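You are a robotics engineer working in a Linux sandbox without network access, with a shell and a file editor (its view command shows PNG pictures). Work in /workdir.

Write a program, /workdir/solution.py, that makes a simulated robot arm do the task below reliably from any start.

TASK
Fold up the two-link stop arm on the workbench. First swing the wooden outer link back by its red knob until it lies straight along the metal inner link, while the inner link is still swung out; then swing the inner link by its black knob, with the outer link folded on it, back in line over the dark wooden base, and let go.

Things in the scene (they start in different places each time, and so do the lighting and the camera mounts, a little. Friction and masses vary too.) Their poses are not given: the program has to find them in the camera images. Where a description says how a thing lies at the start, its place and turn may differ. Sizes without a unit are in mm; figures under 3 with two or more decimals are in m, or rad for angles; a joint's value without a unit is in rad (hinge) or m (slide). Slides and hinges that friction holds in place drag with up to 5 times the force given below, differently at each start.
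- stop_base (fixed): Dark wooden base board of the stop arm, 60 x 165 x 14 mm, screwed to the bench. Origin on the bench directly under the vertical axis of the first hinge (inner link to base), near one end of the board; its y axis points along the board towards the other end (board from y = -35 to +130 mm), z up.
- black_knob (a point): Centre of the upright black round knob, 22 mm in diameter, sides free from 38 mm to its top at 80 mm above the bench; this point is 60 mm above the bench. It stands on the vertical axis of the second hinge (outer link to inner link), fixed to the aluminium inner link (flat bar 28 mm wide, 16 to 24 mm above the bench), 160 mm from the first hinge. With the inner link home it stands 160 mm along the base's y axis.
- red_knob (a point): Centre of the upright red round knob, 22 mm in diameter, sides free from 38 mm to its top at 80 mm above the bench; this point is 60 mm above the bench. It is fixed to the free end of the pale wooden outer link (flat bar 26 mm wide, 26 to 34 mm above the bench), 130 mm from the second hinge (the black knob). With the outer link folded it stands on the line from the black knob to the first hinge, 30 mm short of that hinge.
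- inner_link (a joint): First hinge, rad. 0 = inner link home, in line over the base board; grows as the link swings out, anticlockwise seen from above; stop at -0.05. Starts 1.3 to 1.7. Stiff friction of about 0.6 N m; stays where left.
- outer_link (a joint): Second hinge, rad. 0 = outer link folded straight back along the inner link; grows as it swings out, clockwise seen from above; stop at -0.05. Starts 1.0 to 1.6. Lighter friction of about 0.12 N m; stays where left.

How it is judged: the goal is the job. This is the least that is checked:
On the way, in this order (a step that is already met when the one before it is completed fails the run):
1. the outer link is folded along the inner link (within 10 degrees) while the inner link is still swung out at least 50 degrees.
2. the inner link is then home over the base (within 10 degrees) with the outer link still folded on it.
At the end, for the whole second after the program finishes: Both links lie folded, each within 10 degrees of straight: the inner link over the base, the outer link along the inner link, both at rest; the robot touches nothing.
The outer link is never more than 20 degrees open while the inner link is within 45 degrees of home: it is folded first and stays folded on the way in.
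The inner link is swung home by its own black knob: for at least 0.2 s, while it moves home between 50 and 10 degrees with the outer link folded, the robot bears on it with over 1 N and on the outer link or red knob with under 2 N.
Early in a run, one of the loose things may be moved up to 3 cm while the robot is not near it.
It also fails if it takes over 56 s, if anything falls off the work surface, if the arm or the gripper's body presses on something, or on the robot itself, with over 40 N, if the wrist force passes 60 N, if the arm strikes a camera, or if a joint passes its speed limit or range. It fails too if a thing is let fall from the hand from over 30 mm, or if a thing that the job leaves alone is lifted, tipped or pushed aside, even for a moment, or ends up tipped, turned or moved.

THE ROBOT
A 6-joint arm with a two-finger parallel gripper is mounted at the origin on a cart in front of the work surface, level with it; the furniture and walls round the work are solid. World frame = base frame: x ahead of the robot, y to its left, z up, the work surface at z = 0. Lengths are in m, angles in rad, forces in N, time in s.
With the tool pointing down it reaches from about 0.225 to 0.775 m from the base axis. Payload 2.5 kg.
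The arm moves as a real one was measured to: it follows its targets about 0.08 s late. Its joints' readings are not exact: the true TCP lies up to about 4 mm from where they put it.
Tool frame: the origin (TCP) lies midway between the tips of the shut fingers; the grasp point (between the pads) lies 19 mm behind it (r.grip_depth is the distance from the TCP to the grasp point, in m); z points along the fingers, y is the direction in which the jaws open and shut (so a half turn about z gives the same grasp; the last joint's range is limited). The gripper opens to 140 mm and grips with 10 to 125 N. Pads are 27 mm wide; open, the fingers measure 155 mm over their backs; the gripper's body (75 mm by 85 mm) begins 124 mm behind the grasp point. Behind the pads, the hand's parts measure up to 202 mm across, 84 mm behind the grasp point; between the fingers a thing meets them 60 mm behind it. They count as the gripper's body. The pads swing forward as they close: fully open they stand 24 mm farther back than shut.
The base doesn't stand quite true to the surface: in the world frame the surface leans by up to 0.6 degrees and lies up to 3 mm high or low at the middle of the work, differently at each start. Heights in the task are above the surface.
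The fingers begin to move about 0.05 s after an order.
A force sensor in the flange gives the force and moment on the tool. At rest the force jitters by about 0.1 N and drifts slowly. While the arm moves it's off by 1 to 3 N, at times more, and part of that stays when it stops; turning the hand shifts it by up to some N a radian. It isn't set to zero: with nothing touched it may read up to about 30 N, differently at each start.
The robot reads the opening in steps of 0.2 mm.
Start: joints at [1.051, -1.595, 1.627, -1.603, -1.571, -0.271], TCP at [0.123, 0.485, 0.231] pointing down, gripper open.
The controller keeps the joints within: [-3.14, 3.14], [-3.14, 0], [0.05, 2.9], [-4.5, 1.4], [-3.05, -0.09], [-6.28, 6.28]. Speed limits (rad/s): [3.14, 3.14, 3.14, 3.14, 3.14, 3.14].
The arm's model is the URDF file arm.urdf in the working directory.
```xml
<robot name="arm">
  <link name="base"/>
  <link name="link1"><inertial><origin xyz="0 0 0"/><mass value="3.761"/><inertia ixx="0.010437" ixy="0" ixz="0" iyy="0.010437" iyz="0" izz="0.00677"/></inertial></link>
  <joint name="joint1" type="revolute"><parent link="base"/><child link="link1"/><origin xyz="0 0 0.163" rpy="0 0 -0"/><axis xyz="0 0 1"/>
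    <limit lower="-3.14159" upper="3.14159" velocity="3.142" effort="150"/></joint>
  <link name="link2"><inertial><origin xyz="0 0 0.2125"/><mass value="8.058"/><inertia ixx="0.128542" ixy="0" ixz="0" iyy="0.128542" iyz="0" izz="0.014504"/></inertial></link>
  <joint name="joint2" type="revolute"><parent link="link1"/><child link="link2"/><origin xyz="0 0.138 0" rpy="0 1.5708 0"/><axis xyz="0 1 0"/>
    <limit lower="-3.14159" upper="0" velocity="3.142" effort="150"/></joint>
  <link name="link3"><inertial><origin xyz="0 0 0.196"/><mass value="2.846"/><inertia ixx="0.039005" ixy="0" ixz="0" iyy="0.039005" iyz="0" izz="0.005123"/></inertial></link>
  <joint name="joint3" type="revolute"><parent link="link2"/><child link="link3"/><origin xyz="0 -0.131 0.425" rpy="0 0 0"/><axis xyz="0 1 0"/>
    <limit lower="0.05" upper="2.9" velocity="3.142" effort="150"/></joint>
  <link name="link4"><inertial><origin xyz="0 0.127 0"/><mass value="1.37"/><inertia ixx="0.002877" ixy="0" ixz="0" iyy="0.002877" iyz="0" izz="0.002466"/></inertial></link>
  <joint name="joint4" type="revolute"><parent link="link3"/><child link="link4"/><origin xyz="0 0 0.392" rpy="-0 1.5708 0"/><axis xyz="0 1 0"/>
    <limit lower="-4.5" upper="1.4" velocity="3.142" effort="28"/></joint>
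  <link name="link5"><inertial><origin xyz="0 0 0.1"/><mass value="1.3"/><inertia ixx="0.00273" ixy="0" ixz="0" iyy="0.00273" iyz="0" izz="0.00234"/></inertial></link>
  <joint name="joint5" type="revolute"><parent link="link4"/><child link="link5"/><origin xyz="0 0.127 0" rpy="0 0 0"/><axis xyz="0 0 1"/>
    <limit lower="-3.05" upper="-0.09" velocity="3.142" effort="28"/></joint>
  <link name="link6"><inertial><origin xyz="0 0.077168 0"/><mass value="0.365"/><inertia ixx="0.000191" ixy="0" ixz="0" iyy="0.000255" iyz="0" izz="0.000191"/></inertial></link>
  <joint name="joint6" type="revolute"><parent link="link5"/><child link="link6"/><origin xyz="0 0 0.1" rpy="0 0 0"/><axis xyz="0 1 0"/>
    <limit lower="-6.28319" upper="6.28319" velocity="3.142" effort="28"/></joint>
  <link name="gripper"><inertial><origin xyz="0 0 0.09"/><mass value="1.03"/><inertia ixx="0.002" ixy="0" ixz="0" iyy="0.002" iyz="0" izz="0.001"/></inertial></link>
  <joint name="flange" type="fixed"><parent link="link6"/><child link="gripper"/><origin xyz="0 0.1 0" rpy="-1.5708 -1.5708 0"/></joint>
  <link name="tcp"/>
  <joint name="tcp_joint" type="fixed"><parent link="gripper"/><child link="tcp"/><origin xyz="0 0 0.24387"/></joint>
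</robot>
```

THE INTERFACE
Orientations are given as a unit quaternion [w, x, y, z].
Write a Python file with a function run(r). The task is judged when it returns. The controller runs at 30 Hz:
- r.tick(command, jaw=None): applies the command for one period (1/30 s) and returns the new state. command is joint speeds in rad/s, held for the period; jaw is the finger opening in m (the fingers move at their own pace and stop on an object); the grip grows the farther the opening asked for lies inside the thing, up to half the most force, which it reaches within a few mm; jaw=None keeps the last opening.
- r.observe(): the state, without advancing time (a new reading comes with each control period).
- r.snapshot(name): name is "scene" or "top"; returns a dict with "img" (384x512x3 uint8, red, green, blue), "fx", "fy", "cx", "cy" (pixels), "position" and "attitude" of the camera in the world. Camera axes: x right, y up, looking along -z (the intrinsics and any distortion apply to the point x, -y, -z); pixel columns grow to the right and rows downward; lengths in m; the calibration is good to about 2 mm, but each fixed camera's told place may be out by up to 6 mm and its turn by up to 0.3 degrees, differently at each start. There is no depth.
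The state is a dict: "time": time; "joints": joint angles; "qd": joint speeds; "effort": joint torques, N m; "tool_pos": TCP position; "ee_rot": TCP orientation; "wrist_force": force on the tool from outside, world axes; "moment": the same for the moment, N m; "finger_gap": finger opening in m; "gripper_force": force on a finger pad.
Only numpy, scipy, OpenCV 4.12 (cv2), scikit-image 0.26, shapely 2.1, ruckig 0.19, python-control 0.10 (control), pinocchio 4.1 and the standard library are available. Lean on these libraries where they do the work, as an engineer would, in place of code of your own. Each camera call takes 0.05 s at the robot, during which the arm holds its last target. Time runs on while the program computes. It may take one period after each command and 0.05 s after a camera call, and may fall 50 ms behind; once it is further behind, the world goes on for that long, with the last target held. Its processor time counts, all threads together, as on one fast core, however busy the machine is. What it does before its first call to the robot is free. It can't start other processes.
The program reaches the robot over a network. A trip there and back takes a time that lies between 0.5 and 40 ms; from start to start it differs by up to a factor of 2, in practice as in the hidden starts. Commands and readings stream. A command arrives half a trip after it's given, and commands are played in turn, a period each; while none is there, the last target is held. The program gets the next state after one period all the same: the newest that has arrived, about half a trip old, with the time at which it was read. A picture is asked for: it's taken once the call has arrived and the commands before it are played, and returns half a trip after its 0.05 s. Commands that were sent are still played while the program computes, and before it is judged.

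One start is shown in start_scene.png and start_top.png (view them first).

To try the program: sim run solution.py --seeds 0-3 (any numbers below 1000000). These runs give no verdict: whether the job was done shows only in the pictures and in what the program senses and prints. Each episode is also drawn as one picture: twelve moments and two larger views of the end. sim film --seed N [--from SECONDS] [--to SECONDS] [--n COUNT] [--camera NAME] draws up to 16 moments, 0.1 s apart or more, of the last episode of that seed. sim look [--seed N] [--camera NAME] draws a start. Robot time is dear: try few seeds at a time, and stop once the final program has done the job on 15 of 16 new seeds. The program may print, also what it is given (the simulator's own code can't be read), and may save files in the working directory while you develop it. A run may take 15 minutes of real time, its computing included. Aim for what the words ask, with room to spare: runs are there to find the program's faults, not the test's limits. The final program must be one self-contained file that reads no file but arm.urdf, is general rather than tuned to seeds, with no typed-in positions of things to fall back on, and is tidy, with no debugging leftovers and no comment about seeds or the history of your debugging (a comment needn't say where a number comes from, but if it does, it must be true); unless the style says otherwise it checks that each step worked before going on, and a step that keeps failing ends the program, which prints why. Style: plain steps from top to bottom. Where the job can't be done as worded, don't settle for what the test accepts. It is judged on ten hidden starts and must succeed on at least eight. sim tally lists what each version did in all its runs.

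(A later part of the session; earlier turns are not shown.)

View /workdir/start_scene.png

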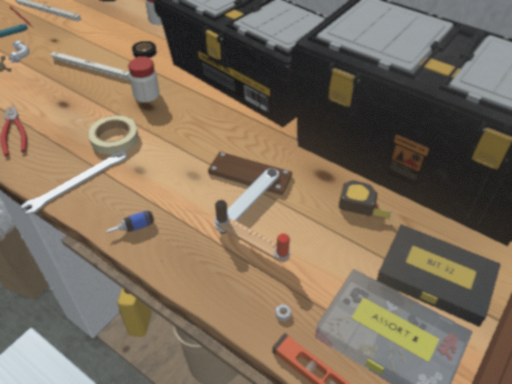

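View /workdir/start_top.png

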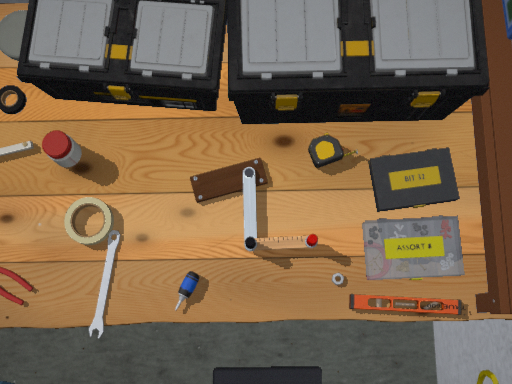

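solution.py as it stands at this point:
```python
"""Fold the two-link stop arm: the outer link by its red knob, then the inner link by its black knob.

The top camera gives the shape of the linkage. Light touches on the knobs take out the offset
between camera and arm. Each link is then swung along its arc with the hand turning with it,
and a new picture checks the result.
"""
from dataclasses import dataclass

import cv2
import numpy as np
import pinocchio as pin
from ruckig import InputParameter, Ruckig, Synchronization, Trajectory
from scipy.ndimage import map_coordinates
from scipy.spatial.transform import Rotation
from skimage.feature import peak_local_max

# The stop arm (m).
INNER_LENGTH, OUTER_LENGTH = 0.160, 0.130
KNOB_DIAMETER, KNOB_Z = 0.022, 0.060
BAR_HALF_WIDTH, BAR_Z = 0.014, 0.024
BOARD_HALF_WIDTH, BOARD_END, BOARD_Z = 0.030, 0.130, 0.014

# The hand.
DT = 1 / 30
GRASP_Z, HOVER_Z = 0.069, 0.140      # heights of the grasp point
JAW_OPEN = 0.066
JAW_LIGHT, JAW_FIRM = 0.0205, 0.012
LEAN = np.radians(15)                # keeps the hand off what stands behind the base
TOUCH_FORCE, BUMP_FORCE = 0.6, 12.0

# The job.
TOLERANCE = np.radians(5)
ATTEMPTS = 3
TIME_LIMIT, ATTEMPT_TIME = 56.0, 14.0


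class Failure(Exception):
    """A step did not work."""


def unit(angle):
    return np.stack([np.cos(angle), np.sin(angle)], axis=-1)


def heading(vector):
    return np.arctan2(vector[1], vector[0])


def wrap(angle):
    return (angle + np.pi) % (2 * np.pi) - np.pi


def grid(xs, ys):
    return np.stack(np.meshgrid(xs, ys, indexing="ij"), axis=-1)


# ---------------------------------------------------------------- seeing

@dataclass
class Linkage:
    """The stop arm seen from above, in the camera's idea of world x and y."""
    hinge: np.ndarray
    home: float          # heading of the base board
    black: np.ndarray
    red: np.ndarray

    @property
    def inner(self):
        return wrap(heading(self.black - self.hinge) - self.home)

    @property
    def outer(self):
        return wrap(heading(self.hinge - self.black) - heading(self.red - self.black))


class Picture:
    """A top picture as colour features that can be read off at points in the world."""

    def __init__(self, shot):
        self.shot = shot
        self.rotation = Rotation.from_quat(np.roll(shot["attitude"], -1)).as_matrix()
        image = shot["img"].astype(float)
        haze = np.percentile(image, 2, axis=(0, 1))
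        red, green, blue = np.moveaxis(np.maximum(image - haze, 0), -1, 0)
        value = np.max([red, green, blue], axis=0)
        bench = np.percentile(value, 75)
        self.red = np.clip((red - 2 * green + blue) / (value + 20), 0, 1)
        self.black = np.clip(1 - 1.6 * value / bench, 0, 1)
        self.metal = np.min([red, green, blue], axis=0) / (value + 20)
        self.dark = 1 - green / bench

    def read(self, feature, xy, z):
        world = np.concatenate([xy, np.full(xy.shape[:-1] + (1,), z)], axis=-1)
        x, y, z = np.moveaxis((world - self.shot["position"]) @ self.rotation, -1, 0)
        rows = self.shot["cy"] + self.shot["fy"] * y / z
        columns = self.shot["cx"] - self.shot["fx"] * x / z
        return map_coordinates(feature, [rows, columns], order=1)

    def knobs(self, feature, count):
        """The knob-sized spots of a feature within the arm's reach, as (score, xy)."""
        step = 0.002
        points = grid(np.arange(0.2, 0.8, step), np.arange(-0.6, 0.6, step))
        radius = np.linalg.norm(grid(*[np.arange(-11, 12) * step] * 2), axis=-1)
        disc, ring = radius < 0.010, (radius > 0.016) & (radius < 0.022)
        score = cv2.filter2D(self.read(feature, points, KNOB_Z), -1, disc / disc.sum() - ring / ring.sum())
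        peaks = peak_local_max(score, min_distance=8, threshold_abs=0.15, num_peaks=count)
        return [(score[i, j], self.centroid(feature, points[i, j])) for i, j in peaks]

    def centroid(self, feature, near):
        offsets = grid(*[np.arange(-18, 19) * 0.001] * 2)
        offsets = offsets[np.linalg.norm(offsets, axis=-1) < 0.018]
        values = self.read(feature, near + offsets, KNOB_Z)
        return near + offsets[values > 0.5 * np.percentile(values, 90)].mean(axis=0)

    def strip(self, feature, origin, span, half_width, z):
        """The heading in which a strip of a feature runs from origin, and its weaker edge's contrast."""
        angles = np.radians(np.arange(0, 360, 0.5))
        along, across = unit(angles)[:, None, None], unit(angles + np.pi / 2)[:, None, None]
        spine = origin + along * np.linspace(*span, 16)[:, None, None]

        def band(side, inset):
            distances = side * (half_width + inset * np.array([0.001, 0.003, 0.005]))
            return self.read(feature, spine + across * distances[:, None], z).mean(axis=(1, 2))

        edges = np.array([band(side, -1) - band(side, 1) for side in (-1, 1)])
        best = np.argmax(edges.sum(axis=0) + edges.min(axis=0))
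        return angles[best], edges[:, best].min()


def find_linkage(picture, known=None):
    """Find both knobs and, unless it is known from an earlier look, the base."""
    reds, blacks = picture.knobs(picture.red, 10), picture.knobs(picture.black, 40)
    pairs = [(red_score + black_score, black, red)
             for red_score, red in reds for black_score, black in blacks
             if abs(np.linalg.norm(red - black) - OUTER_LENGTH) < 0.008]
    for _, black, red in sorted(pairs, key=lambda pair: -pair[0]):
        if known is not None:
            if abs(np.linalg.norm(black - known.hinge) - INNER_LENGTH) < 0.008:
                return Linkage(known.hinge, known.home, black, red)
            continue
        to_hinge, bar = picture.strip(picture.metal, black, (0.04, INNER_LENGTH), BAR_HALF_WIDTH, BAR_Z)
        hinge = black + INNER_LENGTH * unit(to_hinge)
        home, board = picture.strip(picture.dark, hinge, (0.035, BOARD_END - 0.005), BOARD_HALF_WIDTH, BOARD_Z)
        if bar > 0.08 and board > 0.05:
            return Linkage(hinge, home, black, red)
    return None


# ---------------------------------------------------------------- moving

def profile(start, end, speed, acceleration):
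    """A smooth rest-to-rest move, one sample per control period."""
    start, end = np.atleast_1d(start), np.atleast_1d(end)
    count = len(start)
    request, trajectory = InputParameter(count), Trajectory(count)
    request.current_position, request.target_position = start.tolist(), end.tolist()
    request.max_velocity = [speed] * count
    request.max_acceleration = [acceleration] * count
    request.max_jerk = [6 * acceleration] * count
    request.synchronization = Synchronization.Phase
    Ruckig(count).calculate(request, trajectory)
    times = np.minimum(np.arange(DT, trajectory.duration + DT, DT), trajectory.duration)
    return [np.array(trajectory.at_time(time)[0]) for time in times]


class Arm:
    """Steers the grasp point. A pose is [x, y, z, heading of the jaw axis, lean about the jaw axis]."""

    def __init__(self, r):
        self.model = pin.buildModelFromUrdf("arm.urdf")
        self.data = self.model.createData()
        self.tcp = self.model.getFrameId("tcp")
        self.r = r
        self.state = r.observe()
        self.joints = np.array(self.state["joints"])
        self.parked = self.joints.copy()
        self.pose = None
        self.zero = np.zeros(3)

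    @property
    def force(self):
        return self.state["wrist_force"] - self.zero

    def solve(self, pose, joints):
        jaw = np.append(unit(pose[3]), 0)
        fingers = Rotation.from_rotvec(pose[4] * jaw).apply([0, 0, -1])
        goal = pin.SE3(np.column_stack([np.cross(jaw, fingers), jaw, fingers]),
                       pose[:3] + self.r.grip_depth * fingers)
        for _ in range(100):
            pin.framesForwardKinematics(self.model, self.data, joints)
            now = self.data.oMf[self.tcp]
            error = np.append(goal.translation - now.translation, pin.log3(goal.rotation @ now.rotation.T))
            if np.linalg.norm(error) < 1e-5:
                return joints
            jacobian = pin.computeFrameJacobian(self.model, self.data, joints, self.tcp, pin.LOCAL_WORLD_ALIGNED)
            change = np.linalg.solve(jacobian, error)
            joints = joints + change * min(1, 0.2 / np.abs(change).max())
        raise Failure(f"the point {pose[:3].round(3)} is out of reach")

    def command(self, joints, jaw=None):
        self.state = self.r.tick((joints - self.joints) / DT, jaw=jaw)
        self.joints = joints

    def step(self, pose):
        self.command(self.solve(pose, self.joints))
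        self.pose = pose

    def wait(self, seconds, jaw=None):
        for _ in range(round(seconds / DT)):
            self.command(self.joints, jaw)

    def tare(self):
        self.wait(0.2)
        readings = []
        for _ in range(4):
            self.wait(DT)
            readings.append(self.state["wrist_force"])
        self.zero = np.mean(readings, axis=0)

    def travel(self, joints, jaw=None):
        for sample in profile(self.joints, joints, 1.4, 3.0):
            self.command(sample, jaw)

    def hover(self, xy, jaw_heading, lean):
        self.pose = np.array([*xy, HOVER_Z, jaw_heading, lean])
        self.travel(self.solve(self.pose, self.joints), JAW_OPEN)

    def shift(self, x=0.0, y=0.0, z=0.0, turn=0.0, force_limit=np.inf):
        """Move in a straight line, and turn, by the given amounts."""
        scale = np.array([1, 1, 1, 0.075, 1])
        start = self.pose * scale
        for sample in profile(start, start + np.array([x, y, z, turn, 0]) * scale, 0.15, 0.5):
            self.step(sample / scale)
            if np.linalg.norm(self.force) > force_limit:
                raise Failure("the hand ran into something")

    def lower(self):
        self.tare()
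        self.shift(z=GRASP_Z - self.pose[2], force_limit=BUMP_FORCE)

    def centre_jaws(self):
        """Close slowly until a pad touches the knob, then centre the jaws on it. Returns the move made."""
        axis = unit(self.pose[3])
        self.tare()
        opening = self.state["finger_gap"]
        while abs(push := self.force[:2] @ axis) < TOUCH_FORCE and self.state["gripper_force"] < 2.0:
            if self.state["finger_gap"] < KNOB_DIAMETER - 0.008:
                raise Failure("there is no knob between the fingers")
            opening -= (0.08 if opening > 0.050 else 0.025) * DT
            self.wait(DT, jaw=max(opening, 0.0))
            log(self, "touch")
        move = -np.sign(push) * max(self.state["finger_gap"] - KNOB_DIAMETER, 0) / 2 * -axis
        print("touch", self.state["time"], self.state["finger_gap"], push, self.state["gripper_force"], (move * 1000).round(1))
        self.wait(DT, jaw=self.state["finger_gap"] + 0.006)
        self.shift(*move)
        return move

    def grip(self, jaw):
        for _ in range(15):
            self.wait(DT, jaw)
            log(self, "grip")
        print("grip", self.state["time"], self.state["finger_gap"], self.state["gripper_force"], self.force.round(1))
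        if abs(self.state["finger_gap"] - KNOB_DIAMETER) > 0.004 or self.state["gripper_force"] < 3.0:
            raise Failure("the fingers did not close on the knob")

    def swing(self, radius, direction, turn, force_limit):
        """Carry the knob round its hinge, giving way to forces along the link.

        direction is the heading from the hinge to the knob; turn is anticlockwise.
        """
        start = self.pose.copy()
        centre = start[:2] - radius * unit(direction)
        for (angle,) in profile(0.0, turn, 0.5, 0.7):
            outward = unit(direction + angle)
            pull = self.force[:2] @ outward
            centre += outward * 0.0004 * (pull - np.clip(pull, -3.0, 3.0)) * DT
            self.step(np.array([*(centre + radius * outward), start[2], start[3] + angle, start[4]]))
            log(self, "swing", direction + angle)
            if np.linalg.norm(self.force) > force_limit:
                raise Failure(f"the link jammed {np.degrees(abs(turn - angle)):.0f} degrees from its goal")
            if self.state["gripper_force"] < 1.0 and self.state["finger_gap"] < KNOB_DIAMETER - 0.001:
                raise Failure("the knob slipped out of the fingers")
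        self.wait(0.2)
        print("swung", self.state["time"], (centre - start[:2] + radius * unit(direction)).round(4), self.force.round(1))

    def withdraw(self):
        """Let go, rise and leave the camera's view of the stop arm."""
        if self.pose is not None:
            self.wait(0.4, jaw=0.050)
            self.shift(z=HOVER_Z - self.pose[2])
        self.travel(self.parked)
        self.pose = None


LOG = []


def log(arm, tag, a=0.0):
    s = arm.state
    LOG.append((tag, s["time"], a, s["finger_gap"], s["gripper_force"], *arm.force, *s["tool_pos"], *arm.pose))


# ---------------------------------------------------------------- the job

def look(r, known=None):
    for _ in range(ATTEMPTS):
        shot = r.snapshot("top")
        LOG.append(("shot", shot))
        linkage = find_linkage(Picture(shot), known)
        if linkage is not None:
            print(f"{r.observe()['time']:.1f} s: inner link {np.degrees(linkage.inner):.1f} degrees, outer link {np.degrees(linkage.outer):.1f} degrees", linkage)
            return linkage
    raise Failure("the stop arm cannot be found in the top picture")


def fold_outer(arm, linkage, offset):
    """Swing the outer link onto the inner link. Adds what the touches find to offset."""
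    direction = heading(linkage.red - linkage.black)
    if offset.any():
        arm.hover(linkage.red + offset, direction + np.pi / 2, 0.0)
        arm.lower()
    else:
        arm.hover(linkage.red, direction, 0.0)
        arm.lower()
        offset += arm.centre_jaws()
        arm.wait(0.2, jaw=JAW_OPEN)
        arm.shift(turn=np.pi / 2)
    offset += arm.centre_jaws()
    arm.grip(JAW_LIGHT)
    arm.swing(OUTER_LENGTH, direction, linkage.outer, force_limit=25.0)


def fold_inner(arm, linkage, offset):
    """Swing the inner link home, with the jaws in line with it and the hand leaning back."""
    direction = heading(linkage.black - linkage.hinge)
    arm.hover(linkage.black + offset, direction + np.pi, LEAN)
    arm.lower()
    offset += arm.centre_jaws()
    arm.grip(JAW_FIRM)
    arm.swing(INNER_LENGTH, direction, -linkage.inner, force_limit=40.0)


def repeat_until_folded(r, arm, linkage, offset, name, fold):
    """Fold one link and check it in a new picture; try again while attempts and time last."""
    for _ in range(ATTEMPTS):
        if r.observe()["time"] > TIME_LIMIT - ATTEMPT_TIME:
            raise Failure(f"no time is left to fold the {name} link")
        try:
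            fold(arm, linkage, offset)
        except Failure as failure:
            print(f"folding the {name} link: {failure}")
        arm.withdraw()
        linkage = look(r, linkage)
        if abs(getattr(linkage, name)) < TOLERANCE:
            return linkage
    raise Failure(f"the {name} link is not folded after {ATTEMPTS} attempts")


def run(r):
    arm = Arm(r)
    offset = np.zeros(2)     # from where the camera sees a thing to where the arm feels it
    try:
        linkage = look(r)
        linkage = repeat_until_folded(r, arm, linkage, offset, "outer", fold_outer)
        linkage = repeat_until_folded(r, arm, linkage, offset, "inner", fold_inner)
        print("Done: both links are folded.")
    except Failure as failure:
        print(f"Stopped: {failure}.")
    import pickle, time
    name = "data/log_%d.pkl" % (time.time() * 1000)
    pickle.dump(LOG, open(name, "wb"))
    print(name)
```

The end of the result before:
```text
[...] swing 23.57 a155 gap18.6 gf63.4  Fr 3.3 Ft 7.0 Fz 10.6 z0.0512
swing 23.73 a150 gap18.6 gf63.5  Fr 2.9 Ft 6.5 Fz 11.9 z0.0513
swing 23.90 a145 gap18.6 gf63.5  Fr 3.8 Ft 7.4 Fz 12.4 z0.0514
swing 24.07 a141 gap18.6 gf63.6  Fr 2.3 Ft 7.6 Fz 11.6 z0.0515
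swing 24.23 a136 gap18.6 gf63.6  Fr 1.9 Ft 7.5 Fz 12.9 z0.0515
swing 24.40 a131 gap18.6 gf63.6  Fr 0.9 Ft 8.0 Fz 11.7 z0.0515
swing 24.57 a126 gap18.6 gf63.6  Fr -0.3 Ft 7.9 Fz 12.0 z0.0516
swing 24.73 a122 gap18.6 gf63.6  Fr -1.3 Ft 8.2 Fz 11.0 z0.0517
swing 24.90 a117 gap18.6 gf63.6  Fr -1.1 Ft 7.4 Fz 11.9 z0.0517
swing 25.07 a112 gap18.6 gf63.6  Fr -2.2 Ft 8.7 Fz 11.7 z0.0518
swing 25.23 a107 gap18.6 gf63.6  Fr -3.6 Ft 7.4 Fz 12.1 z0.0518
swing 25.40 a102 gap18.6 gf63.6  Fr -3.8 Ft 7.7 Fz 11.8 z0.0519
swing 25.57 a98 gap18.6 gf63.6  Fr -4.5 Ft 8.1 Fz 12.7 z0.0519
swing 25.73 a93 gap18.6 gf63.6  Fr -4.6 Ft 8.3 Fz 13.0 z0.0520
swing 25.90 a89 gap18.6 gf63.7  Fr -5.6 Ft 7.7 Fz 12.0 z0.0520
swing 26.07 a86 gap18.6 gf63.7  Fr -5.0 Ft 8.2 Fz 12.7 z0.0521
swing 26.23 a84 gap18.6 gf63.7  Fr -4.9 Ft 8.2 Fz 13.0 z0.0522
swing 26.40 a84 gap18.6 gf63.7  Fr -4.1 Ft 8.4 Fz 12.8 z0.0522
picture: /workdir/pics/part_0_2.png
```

```bash
cd /workdir; sim film --seed 2 --from 12.5 --to 27.3 --n 4 --camera top; cp pics/part_*_2.png /tmp/ ; ls -t pics | head -3
```

View /workdir/pics/part_0_2.png

```text
picture: /workdir/pics/part_1_2.png
part_1_2.png
part_0_2.png
film_7_2.png
```

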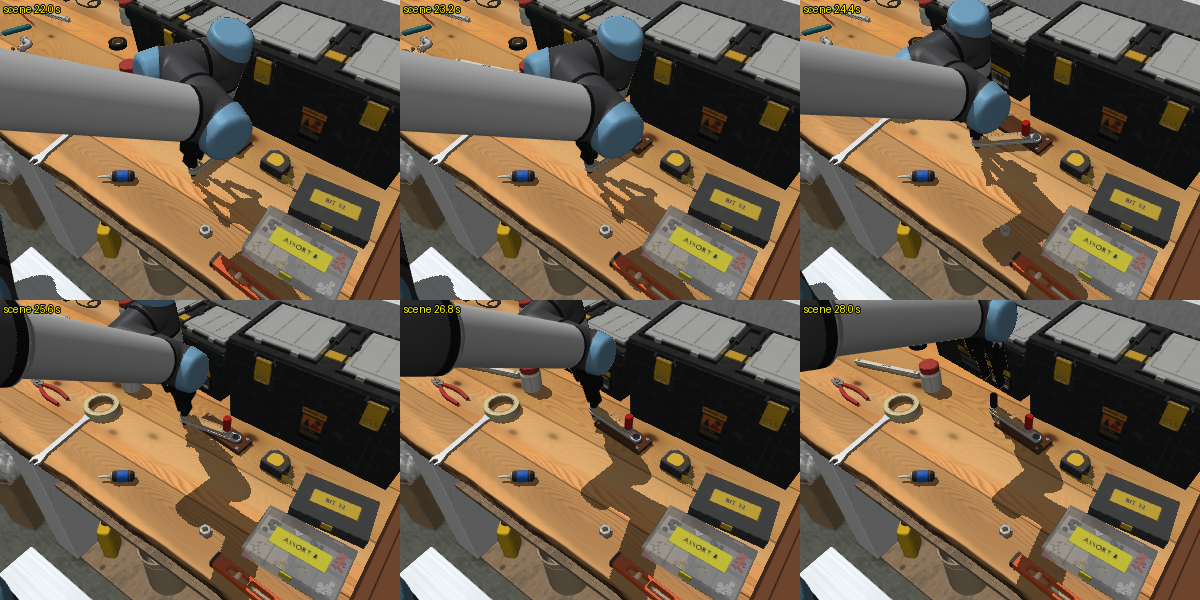

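```bash
cd /workdir; python3 - <<'E'
s=open('solution.py').read()
def rep(a,b):
    global s
    assert a in s,a
    s=s.replace(a,b)
i=s.index("    def centre_jaws");j=s.index("    def withdraw")
s=s[:i]+'''    def centre_jaws(self):
        """Close slowly until a pad touches the knob, then centre the jaws on it. Returns the move made."""
        axis = unit(self.pose[3])
        self.tare()
        opening = self.state["finger_gap"]
        while self.state["gripper_force"] < TOUCH_FORCE:
            if self.state["finger_gap"] < KNOB_DIAMETER - 0.008 or opening < 0.0:
                raise Failure("there is no knob between the fingers")
            opening -= (0.08 if opening > 0.050 else 0.025) * DT
            self.wait(DT, jaw=max(opening, 0.0))
        gap = self.state["finger_gap"]
        push = self.mean_force(2)[:2] @ axis
        move = axis * np.sign(push) * max(gap - KNOB_DIAMETER, 0) / 2
        print("touch", self.state["time"], gap, round(push, 2), round(self.state["gripper_force"], 2), (move * 1000).round(1)) #DBG
        self.wait(DT, jaw=gap + 0.006)
        self.shift(*move)
        return move

    def grip(self, jaw):
        self.wait(0.5, jaw)
        print("grip", self.state["time"], self.state["finger_gap"], round(self.state["gripper_force"], 1), self.force.round(1)) #DBG
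        if abs(self.state["finger_gap"] - KNOB_DIAMETER) > 0.007 or self.state["gripper_force"] < HOLD_FORCE:
            raise Failure("the fingers did not close on the knob")

    def swing(self, radius, direction, turn, force_limit):
        """Carry the knob round its hinge, giving way to forces along the link and up or down.

        direction is the heading from the hinge to the knob; turn is anticlockwise.
        """
        start = self.pose.copy()
        centre = start[:3] - np.append(radius * unit(direction), 0)
        for (angle,) in profile(0.0, turn, 0.5, 0.7):
            outward = np.append(unit(direction + angle), 0)
            for axis in (outward, UP):
                load = self.force @ axis
                centre += axis * GIVE * (load - np.clip(load, -FORCE_ERROR, FORCE_ERROR)) * DT
            self.step(np.array([*(centre + radius * outward), start[3] + angle, start[4]]))
            log(self, "swing", direction + angle) #DBG
            if np.linalg.norm(self.force) > force_limit:
                raise Failure(f"the link jammed {np.degrees(abs(turn - angle)):.0f} degrees from its goal")
            if self.state["gripper_force"] < HOLD_FORCE:
                raise Failure("the knob slipped out of the fingers")
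        self.wait(0.2)
        print("swung", self.state["time"], (1000 * (centre - start[:3] + np.append(radius * unit(direction), 0))).round(1), self.force.round(1)) #DBG

'''+s[j:]
i=s.index("    def tare");j=s.index("    def travel")
s=s[:i]+'''    def mean_force(self, periods):
        readings = [self.force]
        for _ in range(periods):
            self.wait(DT)
            readings.append(self.force)
        return np.mean(readings, axis=0)

    def tare(self):
        self.wait(0.2)
        self.zero += self.mean_force(4)

'''+s[j:]
rep("TOUCH_FORCE, BUMP_FORCE = 0.6, 12.0\n",'''TOUCH_FORCE, HOLD_FORCE = 0.15, 2.0  # on a pad
BUMP_FORCE, FORCE_ERROR = 12.0, 3.0  # at the wrist
GIVE = 0.0004                        # m/s for each N of side load during a swing
UP = np.array([0.0, 0.0, 1.0])
''')
rep("JAW_OPEN = 0.066\nJAW_LIGHT, JAW_FIRM = 0.0205, 0.012","JAW_OPEN, JAW_RELEASE = 0.066, 0.050\nJAW_LIGHT, JAW_FIRM = 0.020, 0.012")
rep("self.wait(0.4, jaw=0.050)",'self.wait(0.4, jaw=max(JAW_RELEASE, self.state["finger_gap"]))')
rep('''    if offset.any():
        arm.hover(linkage.red + offset, direction + np.pi / 2, 0.0)
        arm.lower()
    else:
        arm.hover(linkage.red, direction, 0.0)
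        arm.lower()
        offset += arm.centre_jaws()
        arm.wait(0.2, jaw=JAW_OPEN)
        arm.shift(turn=np.pi / 2)
''','''    if linkage.outer > np.radians(45):
        # Out here there is room to feel for the knob along the link as well as across it.
        arm.hover(linkage.red + offset, direction, 0.0)
        arm.lower()
        offset += arm.centre_jaws()
        arm.wait(0.2, jaw=JAW_OPEN)
        arm.shift(turn=np.pi / 2)
    else:
        arm.hover(linkage.red + offset, direction + np.pi / 2, 0.0)
        arm.lower()
''')
rep('''        print("Done: both''','''        if abs(linkage.outer) > 2 * TOLERANCE:
            raise Failure("the outer link came open on the way home")
        print("Done: both''')
rep('''degrees", linkage)''','''degrees")
            print(linkage.hinge.round(3), np.degrees(linkage.home).round(1)) #DBG''')
rep("56.0, 14.0","56.0, 15.0")
open('solution.py','w').write(s)
E
sim run solution.py --seeds 15,13,32,26
```

```text
seed 15: ran (29.95 s, 0.07 s of it while the program computed)
  peaks (forces smoothed over 0.04 s; joint_speed as a share of its limit): {'wrist_N': 8.78, 'joint_speed': 0.63}
  printed:
    0.1 s: inner link 86.0 degrees, outer link 61.4 degrees
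    [ 0.647 -0.043] 70.0
    touch 4.8917 0.023088 -2.91 4.05 [-0.   0.5]
    touch 8.2583 0.024648 -1.43 0.54 [-1.3 -0.1]
    grip 9.0583 0.020748 19.7 [-0.2  0.3  1.5]
    swung 12.2917 [ 0.  -0.   0.4] [ 1.  -4.7  2.9]
    16.3 s: inner link 86.0 degrees, outer link 0.2 degrees
    [ 0.647 -0.043] 70.0
    touch 20.9583 0.025584 3.89 2.64 [ 1.6 -0.7]
    grip 21.7583 0.018564 62.0 [-3.2 -1.3  6.5]
    swung 25.8583 [-0.1 -1.   1.6] [-5.2 -1.7  3. ]
    28.6 s: inner link 0.4 degrees, outer link -1.3 degrees
    [ 0.647 -0.043] 70.0
    Done: both links are folded.
    data/log_1799213837415.pkl
seed 13: ran (30.29 s, 0.05 s of it while the program computed)
  peaks (forces smoothed over 0.04 s; joint_speed as a share of its limit): {'wrist_N': 7.81, 'joint_speed': 0.63}
  printed:
    0.1 s: inner link 75.5 degrees, outer link 89.6 degrees
    [0.713 0.127] 109.5
    touch 4.7083 0.024336 -3.43 2.49 [-0.1  1.2]
    touch 7.775 0.033384 -1.97 1.19 [-5.7 -0.5]
    grip 8.7083 0.020748 21.0 [0.3 0.1 1.8]
    swung 12.9417 [ 0.1 -0.   0. ] [ 3.2 -4.6  1.4]
    17.1 s: inner link 75.5 degrees, outer link 0.3 degrees
    [0.713 0.127] 109.5
    touch 22.0167 0.02184 0.78 21.05 [0. 0.]
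    grip 22.55 0.01872 62.7 [-0.2 -1.   4.4]
    swung 26.2833 [-0.   0.   0.5] [-4.2 -1.7  1.7]
    29.0 s: inner link -0.1 degrees, outer link -0.5 degrees
    [0.713 0.127] 109.5
    Done: both links are folded.
    data/log_1799213838018.pkl
seed 32: ran (31.56 s, 0.05 s of it while the program computed)
  peaks (forces smoothed over 0.04 s; joint_speed as a share of its limit): {'wrist_N': 11.48, 'joint_speed': 0.63}
  printed:
    0.1 s: inner link 90.0 degrees, outer link 90.6 degrees
    [0.622 0.046] 101.5
    touch 4.4083 0.03588 4.47 2.74 [ 1.3 -6.8]
    touch 7.9083 0.027612 -3.51 2.12 [-2.8 -0.5]
    grip 8.775 0.020748 21.3 [ 1.  -0.1  1.1]
    swung 13.0417 [-0.3  0.   0.8] [-1.9 -2.9  2.2]
    17.4 s: inner link 90.0 degrees, outer link 0.4 degrees
    [0.622 0.046] 101.5
    touch 22.55 0.02262 -4.81 12.74 [-0.3 -0.1]
    grip 23.25 0.01872 63.1 [-5.4 -1.4  8.5]
    swung 27.4833 [-0.4  0.   0.7] [-6.9 -3.1  3.4]
    30.2 s: inner link -0.2 degrees, outer link -0.4 degrees
    [0.622 0.046] 101.5
    Done: both links are folded.
    data/log_1799213838020.pkl
seed 26: ran (31.37 s, 0.06 s of it while the program computed)
  peaks (forces smoothed over 0.04 s; joint_speed as a share of its limit): {'wrist_N': 10.47, 'joint_speed': 0.63}
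  printed:
    0.1 s: inner link 92.0 degrees, outer link 76.2 degrees
    [0.571 0.097] 114.0
    touch 4.5833 0.030108 4.5 3.03 [ 2.6 -3.1]
    touch 7.95 0.028392 2.16 0.99 [2.5 2. ]
    grip 8.7833 0.020748 20.3 [-1.4 -0.5  1.6]
    swung 12.55 [-0.3 -0.1  0. ] [-1.6 -3.9 -2.1]
    17.1 s: inner link 92.2 degrees, outer link 0.0 degrees
    [0.571 0.097] 114.0
    touch 22.3583 0.02262 -3.97 11.86 [-0.3 -0.1]
    grip 23.0583 0.018564 62.9 [-3.8 -1.5  8.7]
    swung 27.3583 [-0.3  0.   0.3] [-5.7 -3.9 -1.8]
    30.1 s: inner link -0.1 degrees, outer link -0.1 degrees
    [0.571 0.097] 114.0
    Done: both links are folded.
    data/log_1799213835821.pkl
seed 13 drawn, picture: /workdir/pics/film_11_13.png
seed 15 drawn, picture: /workdir/pics/film_11_15.png
seed 26 drawn, picture: /workdir/pics/film_11_26.png
seed 32 drawn, picture: /workdir/pics/film_11_32.png
4 run
```

```bash
cd /workdir; cp solution.py dev.py; python3 - <<'E'
import re
s=open('solution.py').read()
def rep(a,b):
    global s
    assert a in s,a
    s=s.replace(a,b)
s=''.join(l for l in s.splitlines(True) if '#DBG' not in l)
s=s[:s.index("LOG = []")]+s[s.index("# ---------------------------------------------------------------- the job"):]
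s=s[:s.index("    import pickle")]
rep('''        shot = r.snapshot("top")
        LOG.append(("shot", shot))
        linkage = find_linkage(Picture(shot), known)
''','''        linkage = find_linkage(Picture(r.snapshot("top")), known)
''')
rep('''degrees, outer link {np''','''degrees, "
                  f"outer link {np''')
rep("turn=0.0, force_limit","turn=0.0, lean=0.0, force_limit")
rep("Move in a straight line, and turn, by","Move in a straight line, turn and lean by")
rep("[1, 1, 1, 0.075, 1]","[1, 1, 1, 0.075, 0.075]")
rep("[x, y, z, turn, 0]","[x, y, z, turn, lean]")
rep("arm.shift(turn=np.pi / 2)","arm.shift(turn=np.pi / 2, lean=-LEAN)")
rep("direction + np.pi / 2, 0.0)","direction + np.pi / 2, -LEAN)")
rep('"""Swing the outer link onto the inner link. Adds what the touches find to offset."""','"""Swing the outer link onto the inner link, jaws across it. Adds what the touches find to offset."""')
rep('"""Swing the inner link home, with the jaws in line with it and the hand leaning back."""','"""Swing the inner link home, jaws in line with it. Adds what the touch finds to offset."""')
rep("        x, y, z = np.moveaxis((world","        x, y, back = np.moveaxis((world")
rep('* y / z','* y / back');rep('* x / z','* x / back')
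rep("def look(r, known=None):\n",'def look(r, known=None):\n    """Find the stop arm in a new top picture and report its angles."""\n')
open('solution.py','w').write(s)
E
rm tops/*; for s in $(seq 46 109); do p=$(sim look --seed $s --camera top | awk '{print $2}'); mv $p tops/$(printf %03d $s).png; done; python3 testp.py | tail -64 | paste <(seq 46 109) -; sed -n 275,400p solution.py
```

```text
46	0.42 0.26 t0.10 [0.73 0.7 ] [ 0.66  -0.037] 94.0 1.66 1.05 0.1312 [0.648 0.123]
47	0.39 0.31 t0.09 [0.74 0.74] [ 0.626 -0.023] 97.5 1.69 1.19 0.1329 [0.605 0.135]
48	0.50 0.24 t0.10 [0.78 0.76] [0.652 0.048] 81.0 1.52 1.51 0.1287 [0.677 0.206]
49	0.39 0.37 t0.09 [0.67 0.65] [0.632 0.147] 100.0 1.54 1.01 0.1303 [0.604 0.305]
50	0.46 0.32 t0.10 [0.82 0.78] [0.625 0.057] 111.0 1.4 1.39 0.1283 [0.568 0.207]
51	0.43 0.30 t0.11 [0.74 0.71] [0.612 0.172] 99.0 1.65 1.15 0.1307 [0.587 0.33 ]
52	0.49 0.30 t0.11 [0.83 0.88] [0.623 0.09 ] 83.0 1.52 1.59 0.1295 [0.643 0.248]
53	0.49 0.29 t0.11 [0.78 0.81] [0.691 0.128] 113.0 1.3 1.38 0.1305 [0.628 0.275]
54	0.41 0.37 t0.09 [0.59 0.5 ] [0.578 0.128] 112.5 1.33 1.27 0.1297 [0.517 0.276]
55	0.47 0.42 t0.10 [0.71 0.65] [0.541 0.163] 120.5 1.51 1.43 0.1325 [0.46  0.301]
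56	0.46 0.31 t0.10 [0.78 0.82] [0.62  0.048] 107.5 1.5 1.14 0.1295 [0.571 0.2  ]
57	0.45 0.29 t0.09 [0.77 0.78] [0.651 0.089] 97.5 1.42 1.1 0.1293 [0.63  0.248]
58	0.35 0.31 t0.11 [0.68 0.61] [0.707 0.165] 74.5 1.65 1.09 0.1309 [0.75  0.319]
59	0.42 0.25 t0.10 [0.62 0.76] [0.646 0.172] 109.0 1.36 1.1 0.1299 [0.594 0.323]
60	0.40 0.21 t0.09 [0.7  0.72] [0.604 0.105] 133.0 1.64 1.32 0.1324 [0.495 0.222]
61	0.42 0.30 t0.12 [0.73 0.65] [0.621 0.115] 116.0 1.47 1.6 0.1309 [0.551 0.259]
62	0.39 0.29 t0.10 [0.76 0.81] [0.611 0.032] 91.0 1.56 1.56 0.1303 [0.608 0.192]
63	0.37 0.30 t0.11 [0.64 0.66] [0.596 0.017] 70.5 1.34 1.1 0.1294 [0.649 0.168]
64	0.40 0.37 t0.10 [0.71 0.57] [ 0.563 -0.028] 88.0 1.62 1.05 0.1303 [0.568 0.132]
65	0.47 0.40 t0.10 [0.79 0.74] [0.564 0.079] 74.0 1.66 1.35 0.1312 [0.608 0.232]
66	0.48 0.35 t0.09 [0.79 0.76] [0.666 0.128] 91.5 1.47 1.51 0.128 [0.662 0.288]
67	0.50 0.25 t0.10 [0.8  0.81] [ 0.655 -0.013] 87.0 1.52 1.26 0.1286 [0.664 0.147]
68	0.42 0.17 t0.09 [0.71 0.68] [0.619 0.05 ] 78.0 1.66 1.41 0.1288 [0.653 0.207]
69	0.43 0.30 t0.09 [0.61 0.47] [0.63 0.08] 114.5 1.46 1.48 0.1305 [0.563 0.226]
70	0.39 0.39 t0.09 [0.62 0.75] [0.579 0.143] 102.0 1.61 1.29 0.1296 [0.546 0.3  ]
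71	0.44 0.26 t0.11 [0.39 0.49] [0.666 0.113] 98.5 1.35 0.99 0.132 [0.642 0.271]
72	0.40 0.31 t0.12 [0.63 0.53] [ 0.651 -0.01 ] 81.0 1.58 1.2 0.1308 [0.676 0.148]
73	0.45 0.25 t0.10 [0.77 0.74] [0.646 0.028] 104.0 1.35 1.02 0.1295 [0.607 0.183]
74	0.46 0.34 t0.09 [0.84 0.79] [0.596 0.11 ] 89.5 1.51 1.31 0.1326 [0.598 0.27 ]
75	0.45 0.26 t0.10 [0.69 0.57] [0.557 0.1  ] 103.0 1.67 1.43 0.1292 [0.521 0.256]
76	0.40 0.28 t0.10 [0.82 0.85] [0.638 0.101] 108.0 1.36 1.19 0.1315 [0.588 0.253]
77	0.48 0.31 t0.10 [0.8  0.83] [ 0.643 -0.033] 68.5 1.4 1.24 0.129 [0.702 0.116]
78	0.36 0.27 t0.10 [0.71 0.69] [0.626 0.152] 95.5 1.45 1.34 0.1309 [0.61  0.312]
79	0.40 0.36 t0.12 [0.38 0.63] [0.546 0.095] 91.5 1.32 1.07 0.1319 [0.541 0.255]
80	0.45 0.33 t0.11 [0.75 0.76] [0.583 0.027] 81.5 1.52 1.14 0.1309 [0.607 0.185]
81	0.44 0.26 t0.11 [0.61 0.54] [0.704 0.1  ] 90.0 1.45 1.3 0.1269 [0.704 0.26 ]
82	0.42 0.29 t0.12 [0.7  0.74] [0.644 0.134] 89.5 1.45 1.57 0.1287 [0.646 0.294]
83	0.38 0.22 t0.12 [0.62 0.59] [0.693 0.025] 95.0 1.46 1.13 0.1341 [0.679 0.184]
84	0.44 0.28 t0.10 [0.77 0.61] [0.655 0.187] 117.0 1.4 1.44 0.1323 [0.583 0.33 ]
85	0.41 0.29 t0.10 [0.6  0.47] [0.606 0.054] 81.5 1.66 1.46 0.1316 [0.63  0.212]
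86	0.40 0.33 t0.10 [0.61 0.58] [0.618 0.12 ] 100.5 1.46 1.47 0.1317 [0.589 0.277]
87	0.49 0.24 t0.12 [0.83 0.85] [0.666 0.164] 107.0 1.47 1.12 0.1299 [0.619 0.317]
88	0.45 0.34 t0.09 [0.76 0.63] [0.558 0.075] 77.5 1.61 1.05 0.1323 [0.593 0.231]
89	0.43 0.38 t0.11 [0.76 0.74] [0.586 0.057] 95.5 1.5 1.55 0.1304 [0.571 0.217]
90	0.36 0.25 t0.10 [0.67 0.64] [0.627 0.09 ] 109.0 1.61 1.08 0.1315 [0.575 0.241]
91	0.44 0.22 t0.11 [0.77 0.77] [0.696 0.152] 70.0 1.67 1.55 0.1328 [0.75  0.302]
92	0.45 0.33 t0.11 [0.66 0.52] [0.625 0.066] 95.5 1.3 1.51 0.1285 [0.609 0.225]
93	0.37 0.39 t0.10 [0.65 0.63] [0.568 0.108] 115.0 1.53 1.03 0.1294 [0.5   0.253]
94	0.40 0.18 t0.09 [0.78 0.84] [0.577 0.14 ] 86.5 1.42 1.16 0.1291 [0.587 0.3  ]
95	0.40 0.27 t0.11 [0.72 0.35] [0.678 0.062] 73.5 1.48 1.3 0.1319 [0.723 0.216]
96	0.41 0.26 t0.12 [0.65 0.62] [0.676 0.004] 94.0 1.48 1.4 0.1282 [0.665 0.164]
97	0.41 0.21 t0.10 [0.71 0.7 ] [0.627 0.054] 91.5 1.35 1.45 0.1302 [0.623 0.214]
98	0.36 0.34 t0.11 [0.62 0.64] [0.565 0.069] 75.0 1.3 1.2 0.1289 [0.606 0.224]
99	0.42 0.29 t0.12 [0.75 0.77] [0.643 0.142] 112.0 1.53 1.34 0.1289 [0.583 0.29 ]
100	0.41 0.25 t0.12 [0.61 0.52] [0.648 0.109] 98.5 1.67 1.33 0.1315 [0.624 0.267]
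101	0.48 0.27 t0.11 [0.77 0.77] [0.675 0.058] 89.0 1.38 1.56 0.1287 [0.678 0.218]
102	0.40 0.32 t0.14 [0.65 0.52] [0.579 0.073] 109.5 1.61 1.24 0.131 [0.526 0.224]
103	0.43 0.30 t0.13 [0.77 0.74] [0.65  0.038] 95.5 1.61 1.07 0.1289 [0.635 0.198]
104	0.46 0.30 t0.12 [0.76 0.69] [0.612 0.026] 88.0 1.45 1.43 0.133 [0.618 0.186]
105	0.44 0.37 t0.12 [0.67 0.62] [ 0.597 -0.017] 76.0 1.46 1.13 0.1294 [0.635 0.138]
106	0.44 0.24 t0.12 [0.87 0.96] [0.601 0.01 ] 99.5 1.68 1.1 0.1301 [0.575 0.167]
107	0.42 0.32 t0.11 [0.79 0.76] [0.617 0.007] 91.5 1.45 1.04 0.1299 [0.613 0.167]
108	0.46 0.28 t0.11 [0.8  0.77] [ 0.665 -0.035] 100.5 1.39 1.05 0.131 [0.636 0.122]
109	0.48 0.27 t0.11 [0.74 0.6 ] [0.54  0.101] 87.0 1.54 1.12 0.1314 [0.548 0.261]
        centre = start[:3] - np.append(radius * unit(direction), 0)
        for (angle,) in profile(0.0, turn, 0.5, 0.7):
            outward = np.append(unit(direction + angle), 0)
            for axis in (outward, UP):
                load = self.force @ axis
                centre += axis * GIVE * (load - np.clip(load, -FORCE_ERROR, FORCE_ERROR)) * DT
            self.step(np.array([*(centre + radius * outward), start[3] + angle, start[4]]))
            if np.linalg.norm(self.force) > force_limit:
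                raise Failure(f"the link jammed {np.degrees(abs(turn - angle)):.0f} degrees from its goal")
            if self.state["gripper_force"] < HOLD_FORCE:
                raise Failure("the knob slipped out of the fingers")
        self.wait(0.2)

    def withdraw(self):
        """Let go, rise and leave the camera's view of the stop arm."""
        if self.pose is not None:
            self.wait(0.4, jaw=max(JAW_RELEASE, self.state["finger_gap"]))
            self.shift(z=HOVER_Z - self.pose[2])
        self.travel(self.parked)
        self.pose = None


# ---------------------------------------------------------------- the job

def look(r, known=None):
    """Find the stop arm in a new top picture and report its angles."""
    for _ in range(ATTEMPTS):
        linkage = find_linkage(Picture(r.snapshot("top")), known)
        if linkage is not None:
            print(f"{r.observe()['time']:.1f} s: inner link {np.degrees(linkage.inner):.1f} degrees, "
                  f"outer link {np.degrees(linkage.outer):.1f} degrees")
            return linkage
    raise Failure("the stop arm cannot be found in the top picture")


def fold_outer(arm, linkage, offset):
    """Swing the outer link onto the inner link, jaws across it. Adds what the touches find to offset."""
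    direction = heading(linkage.red - linkage.black)
    if linkage.outer > np.radians(45):
        # Out here there is room to feel for the knob along the link as well as across it.
        arm.hover(linkage.red + offset, direction, 0.0)
        arm.lower()
        offset += arm.centre_jaws()
        arm.wait(0.2, jaw=JAW_OPEN)
        arm.shift(turn=np.pi / 2, lean=-LEAN)
    else:
        arm.hover(linkage.red + offset, direction + np.pi / 2, -LEAN)
        arm.lower()
    offset += arm.centre_jaws()
    arm.grip(JAW_LIGHT)
    arm.swing(OUTER_LENGTH, direction, linkage.outer, force_limit=25.0)


def fold_inner(arm, linkage, offset):
    """Swing the inner link home, jaws in line with it. Adds what the touch finds to offset."""
    direction = heading(linkage.black - linkage.hinge)
    arm.hover(linkage.black + offset, direction + np.pi, LEAN)
    arm.lower()
    offset += arm.centre_jaws()
    arm.grip(JAW_FIRM)
    arm.swing(INNER_LENGTH, direction, -linkage.inner, force_limit=40.0)


def repeat_until_folded(r, arm, linkage, offset, name, fold):
    """Fold one link and check it in a new picture; try again while attempts and time last."""
    for _ in range(ATTEMPTS):
        if r.observe()["time"] > TIME_LIMIT - ATTEMPT_TIME:
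            raise Failure(f"no time is left to fold the {name} link")
        try:
            fold(arm, linkage, offset)
        except Failure as failure:
            print(f"folding the {name} link: {failure}")
        arm.withdraw()
        linkage = look(r, linkage)
        if abs(getattr(linkage, name)) < TOLERANCE:
            return linkage
    raise Failure(f"the {name} link is not folded after {ATTEMPTS} attempts")


def run(r):
    arm = Arm(r)
    offset = np.zeros(2)     # from where the camera sees a thing to where the arm feels it
    try:
        linkage = look(r)
        linkage = repeat_until_folded(r, arm, linkage, offset, "outer", fold_outer)
        linkage = repeat_until_folded(r, arm, linkage, offset, "inner", fold_inner)
        if abs(linkage.outer) > 2 * TOLERANCE:
            raise Failure("the outer link came open on the way home")
        print("Done: both links are folded.")
    except Failure as failure:
        print(f"Stopped: {failure}.")
```

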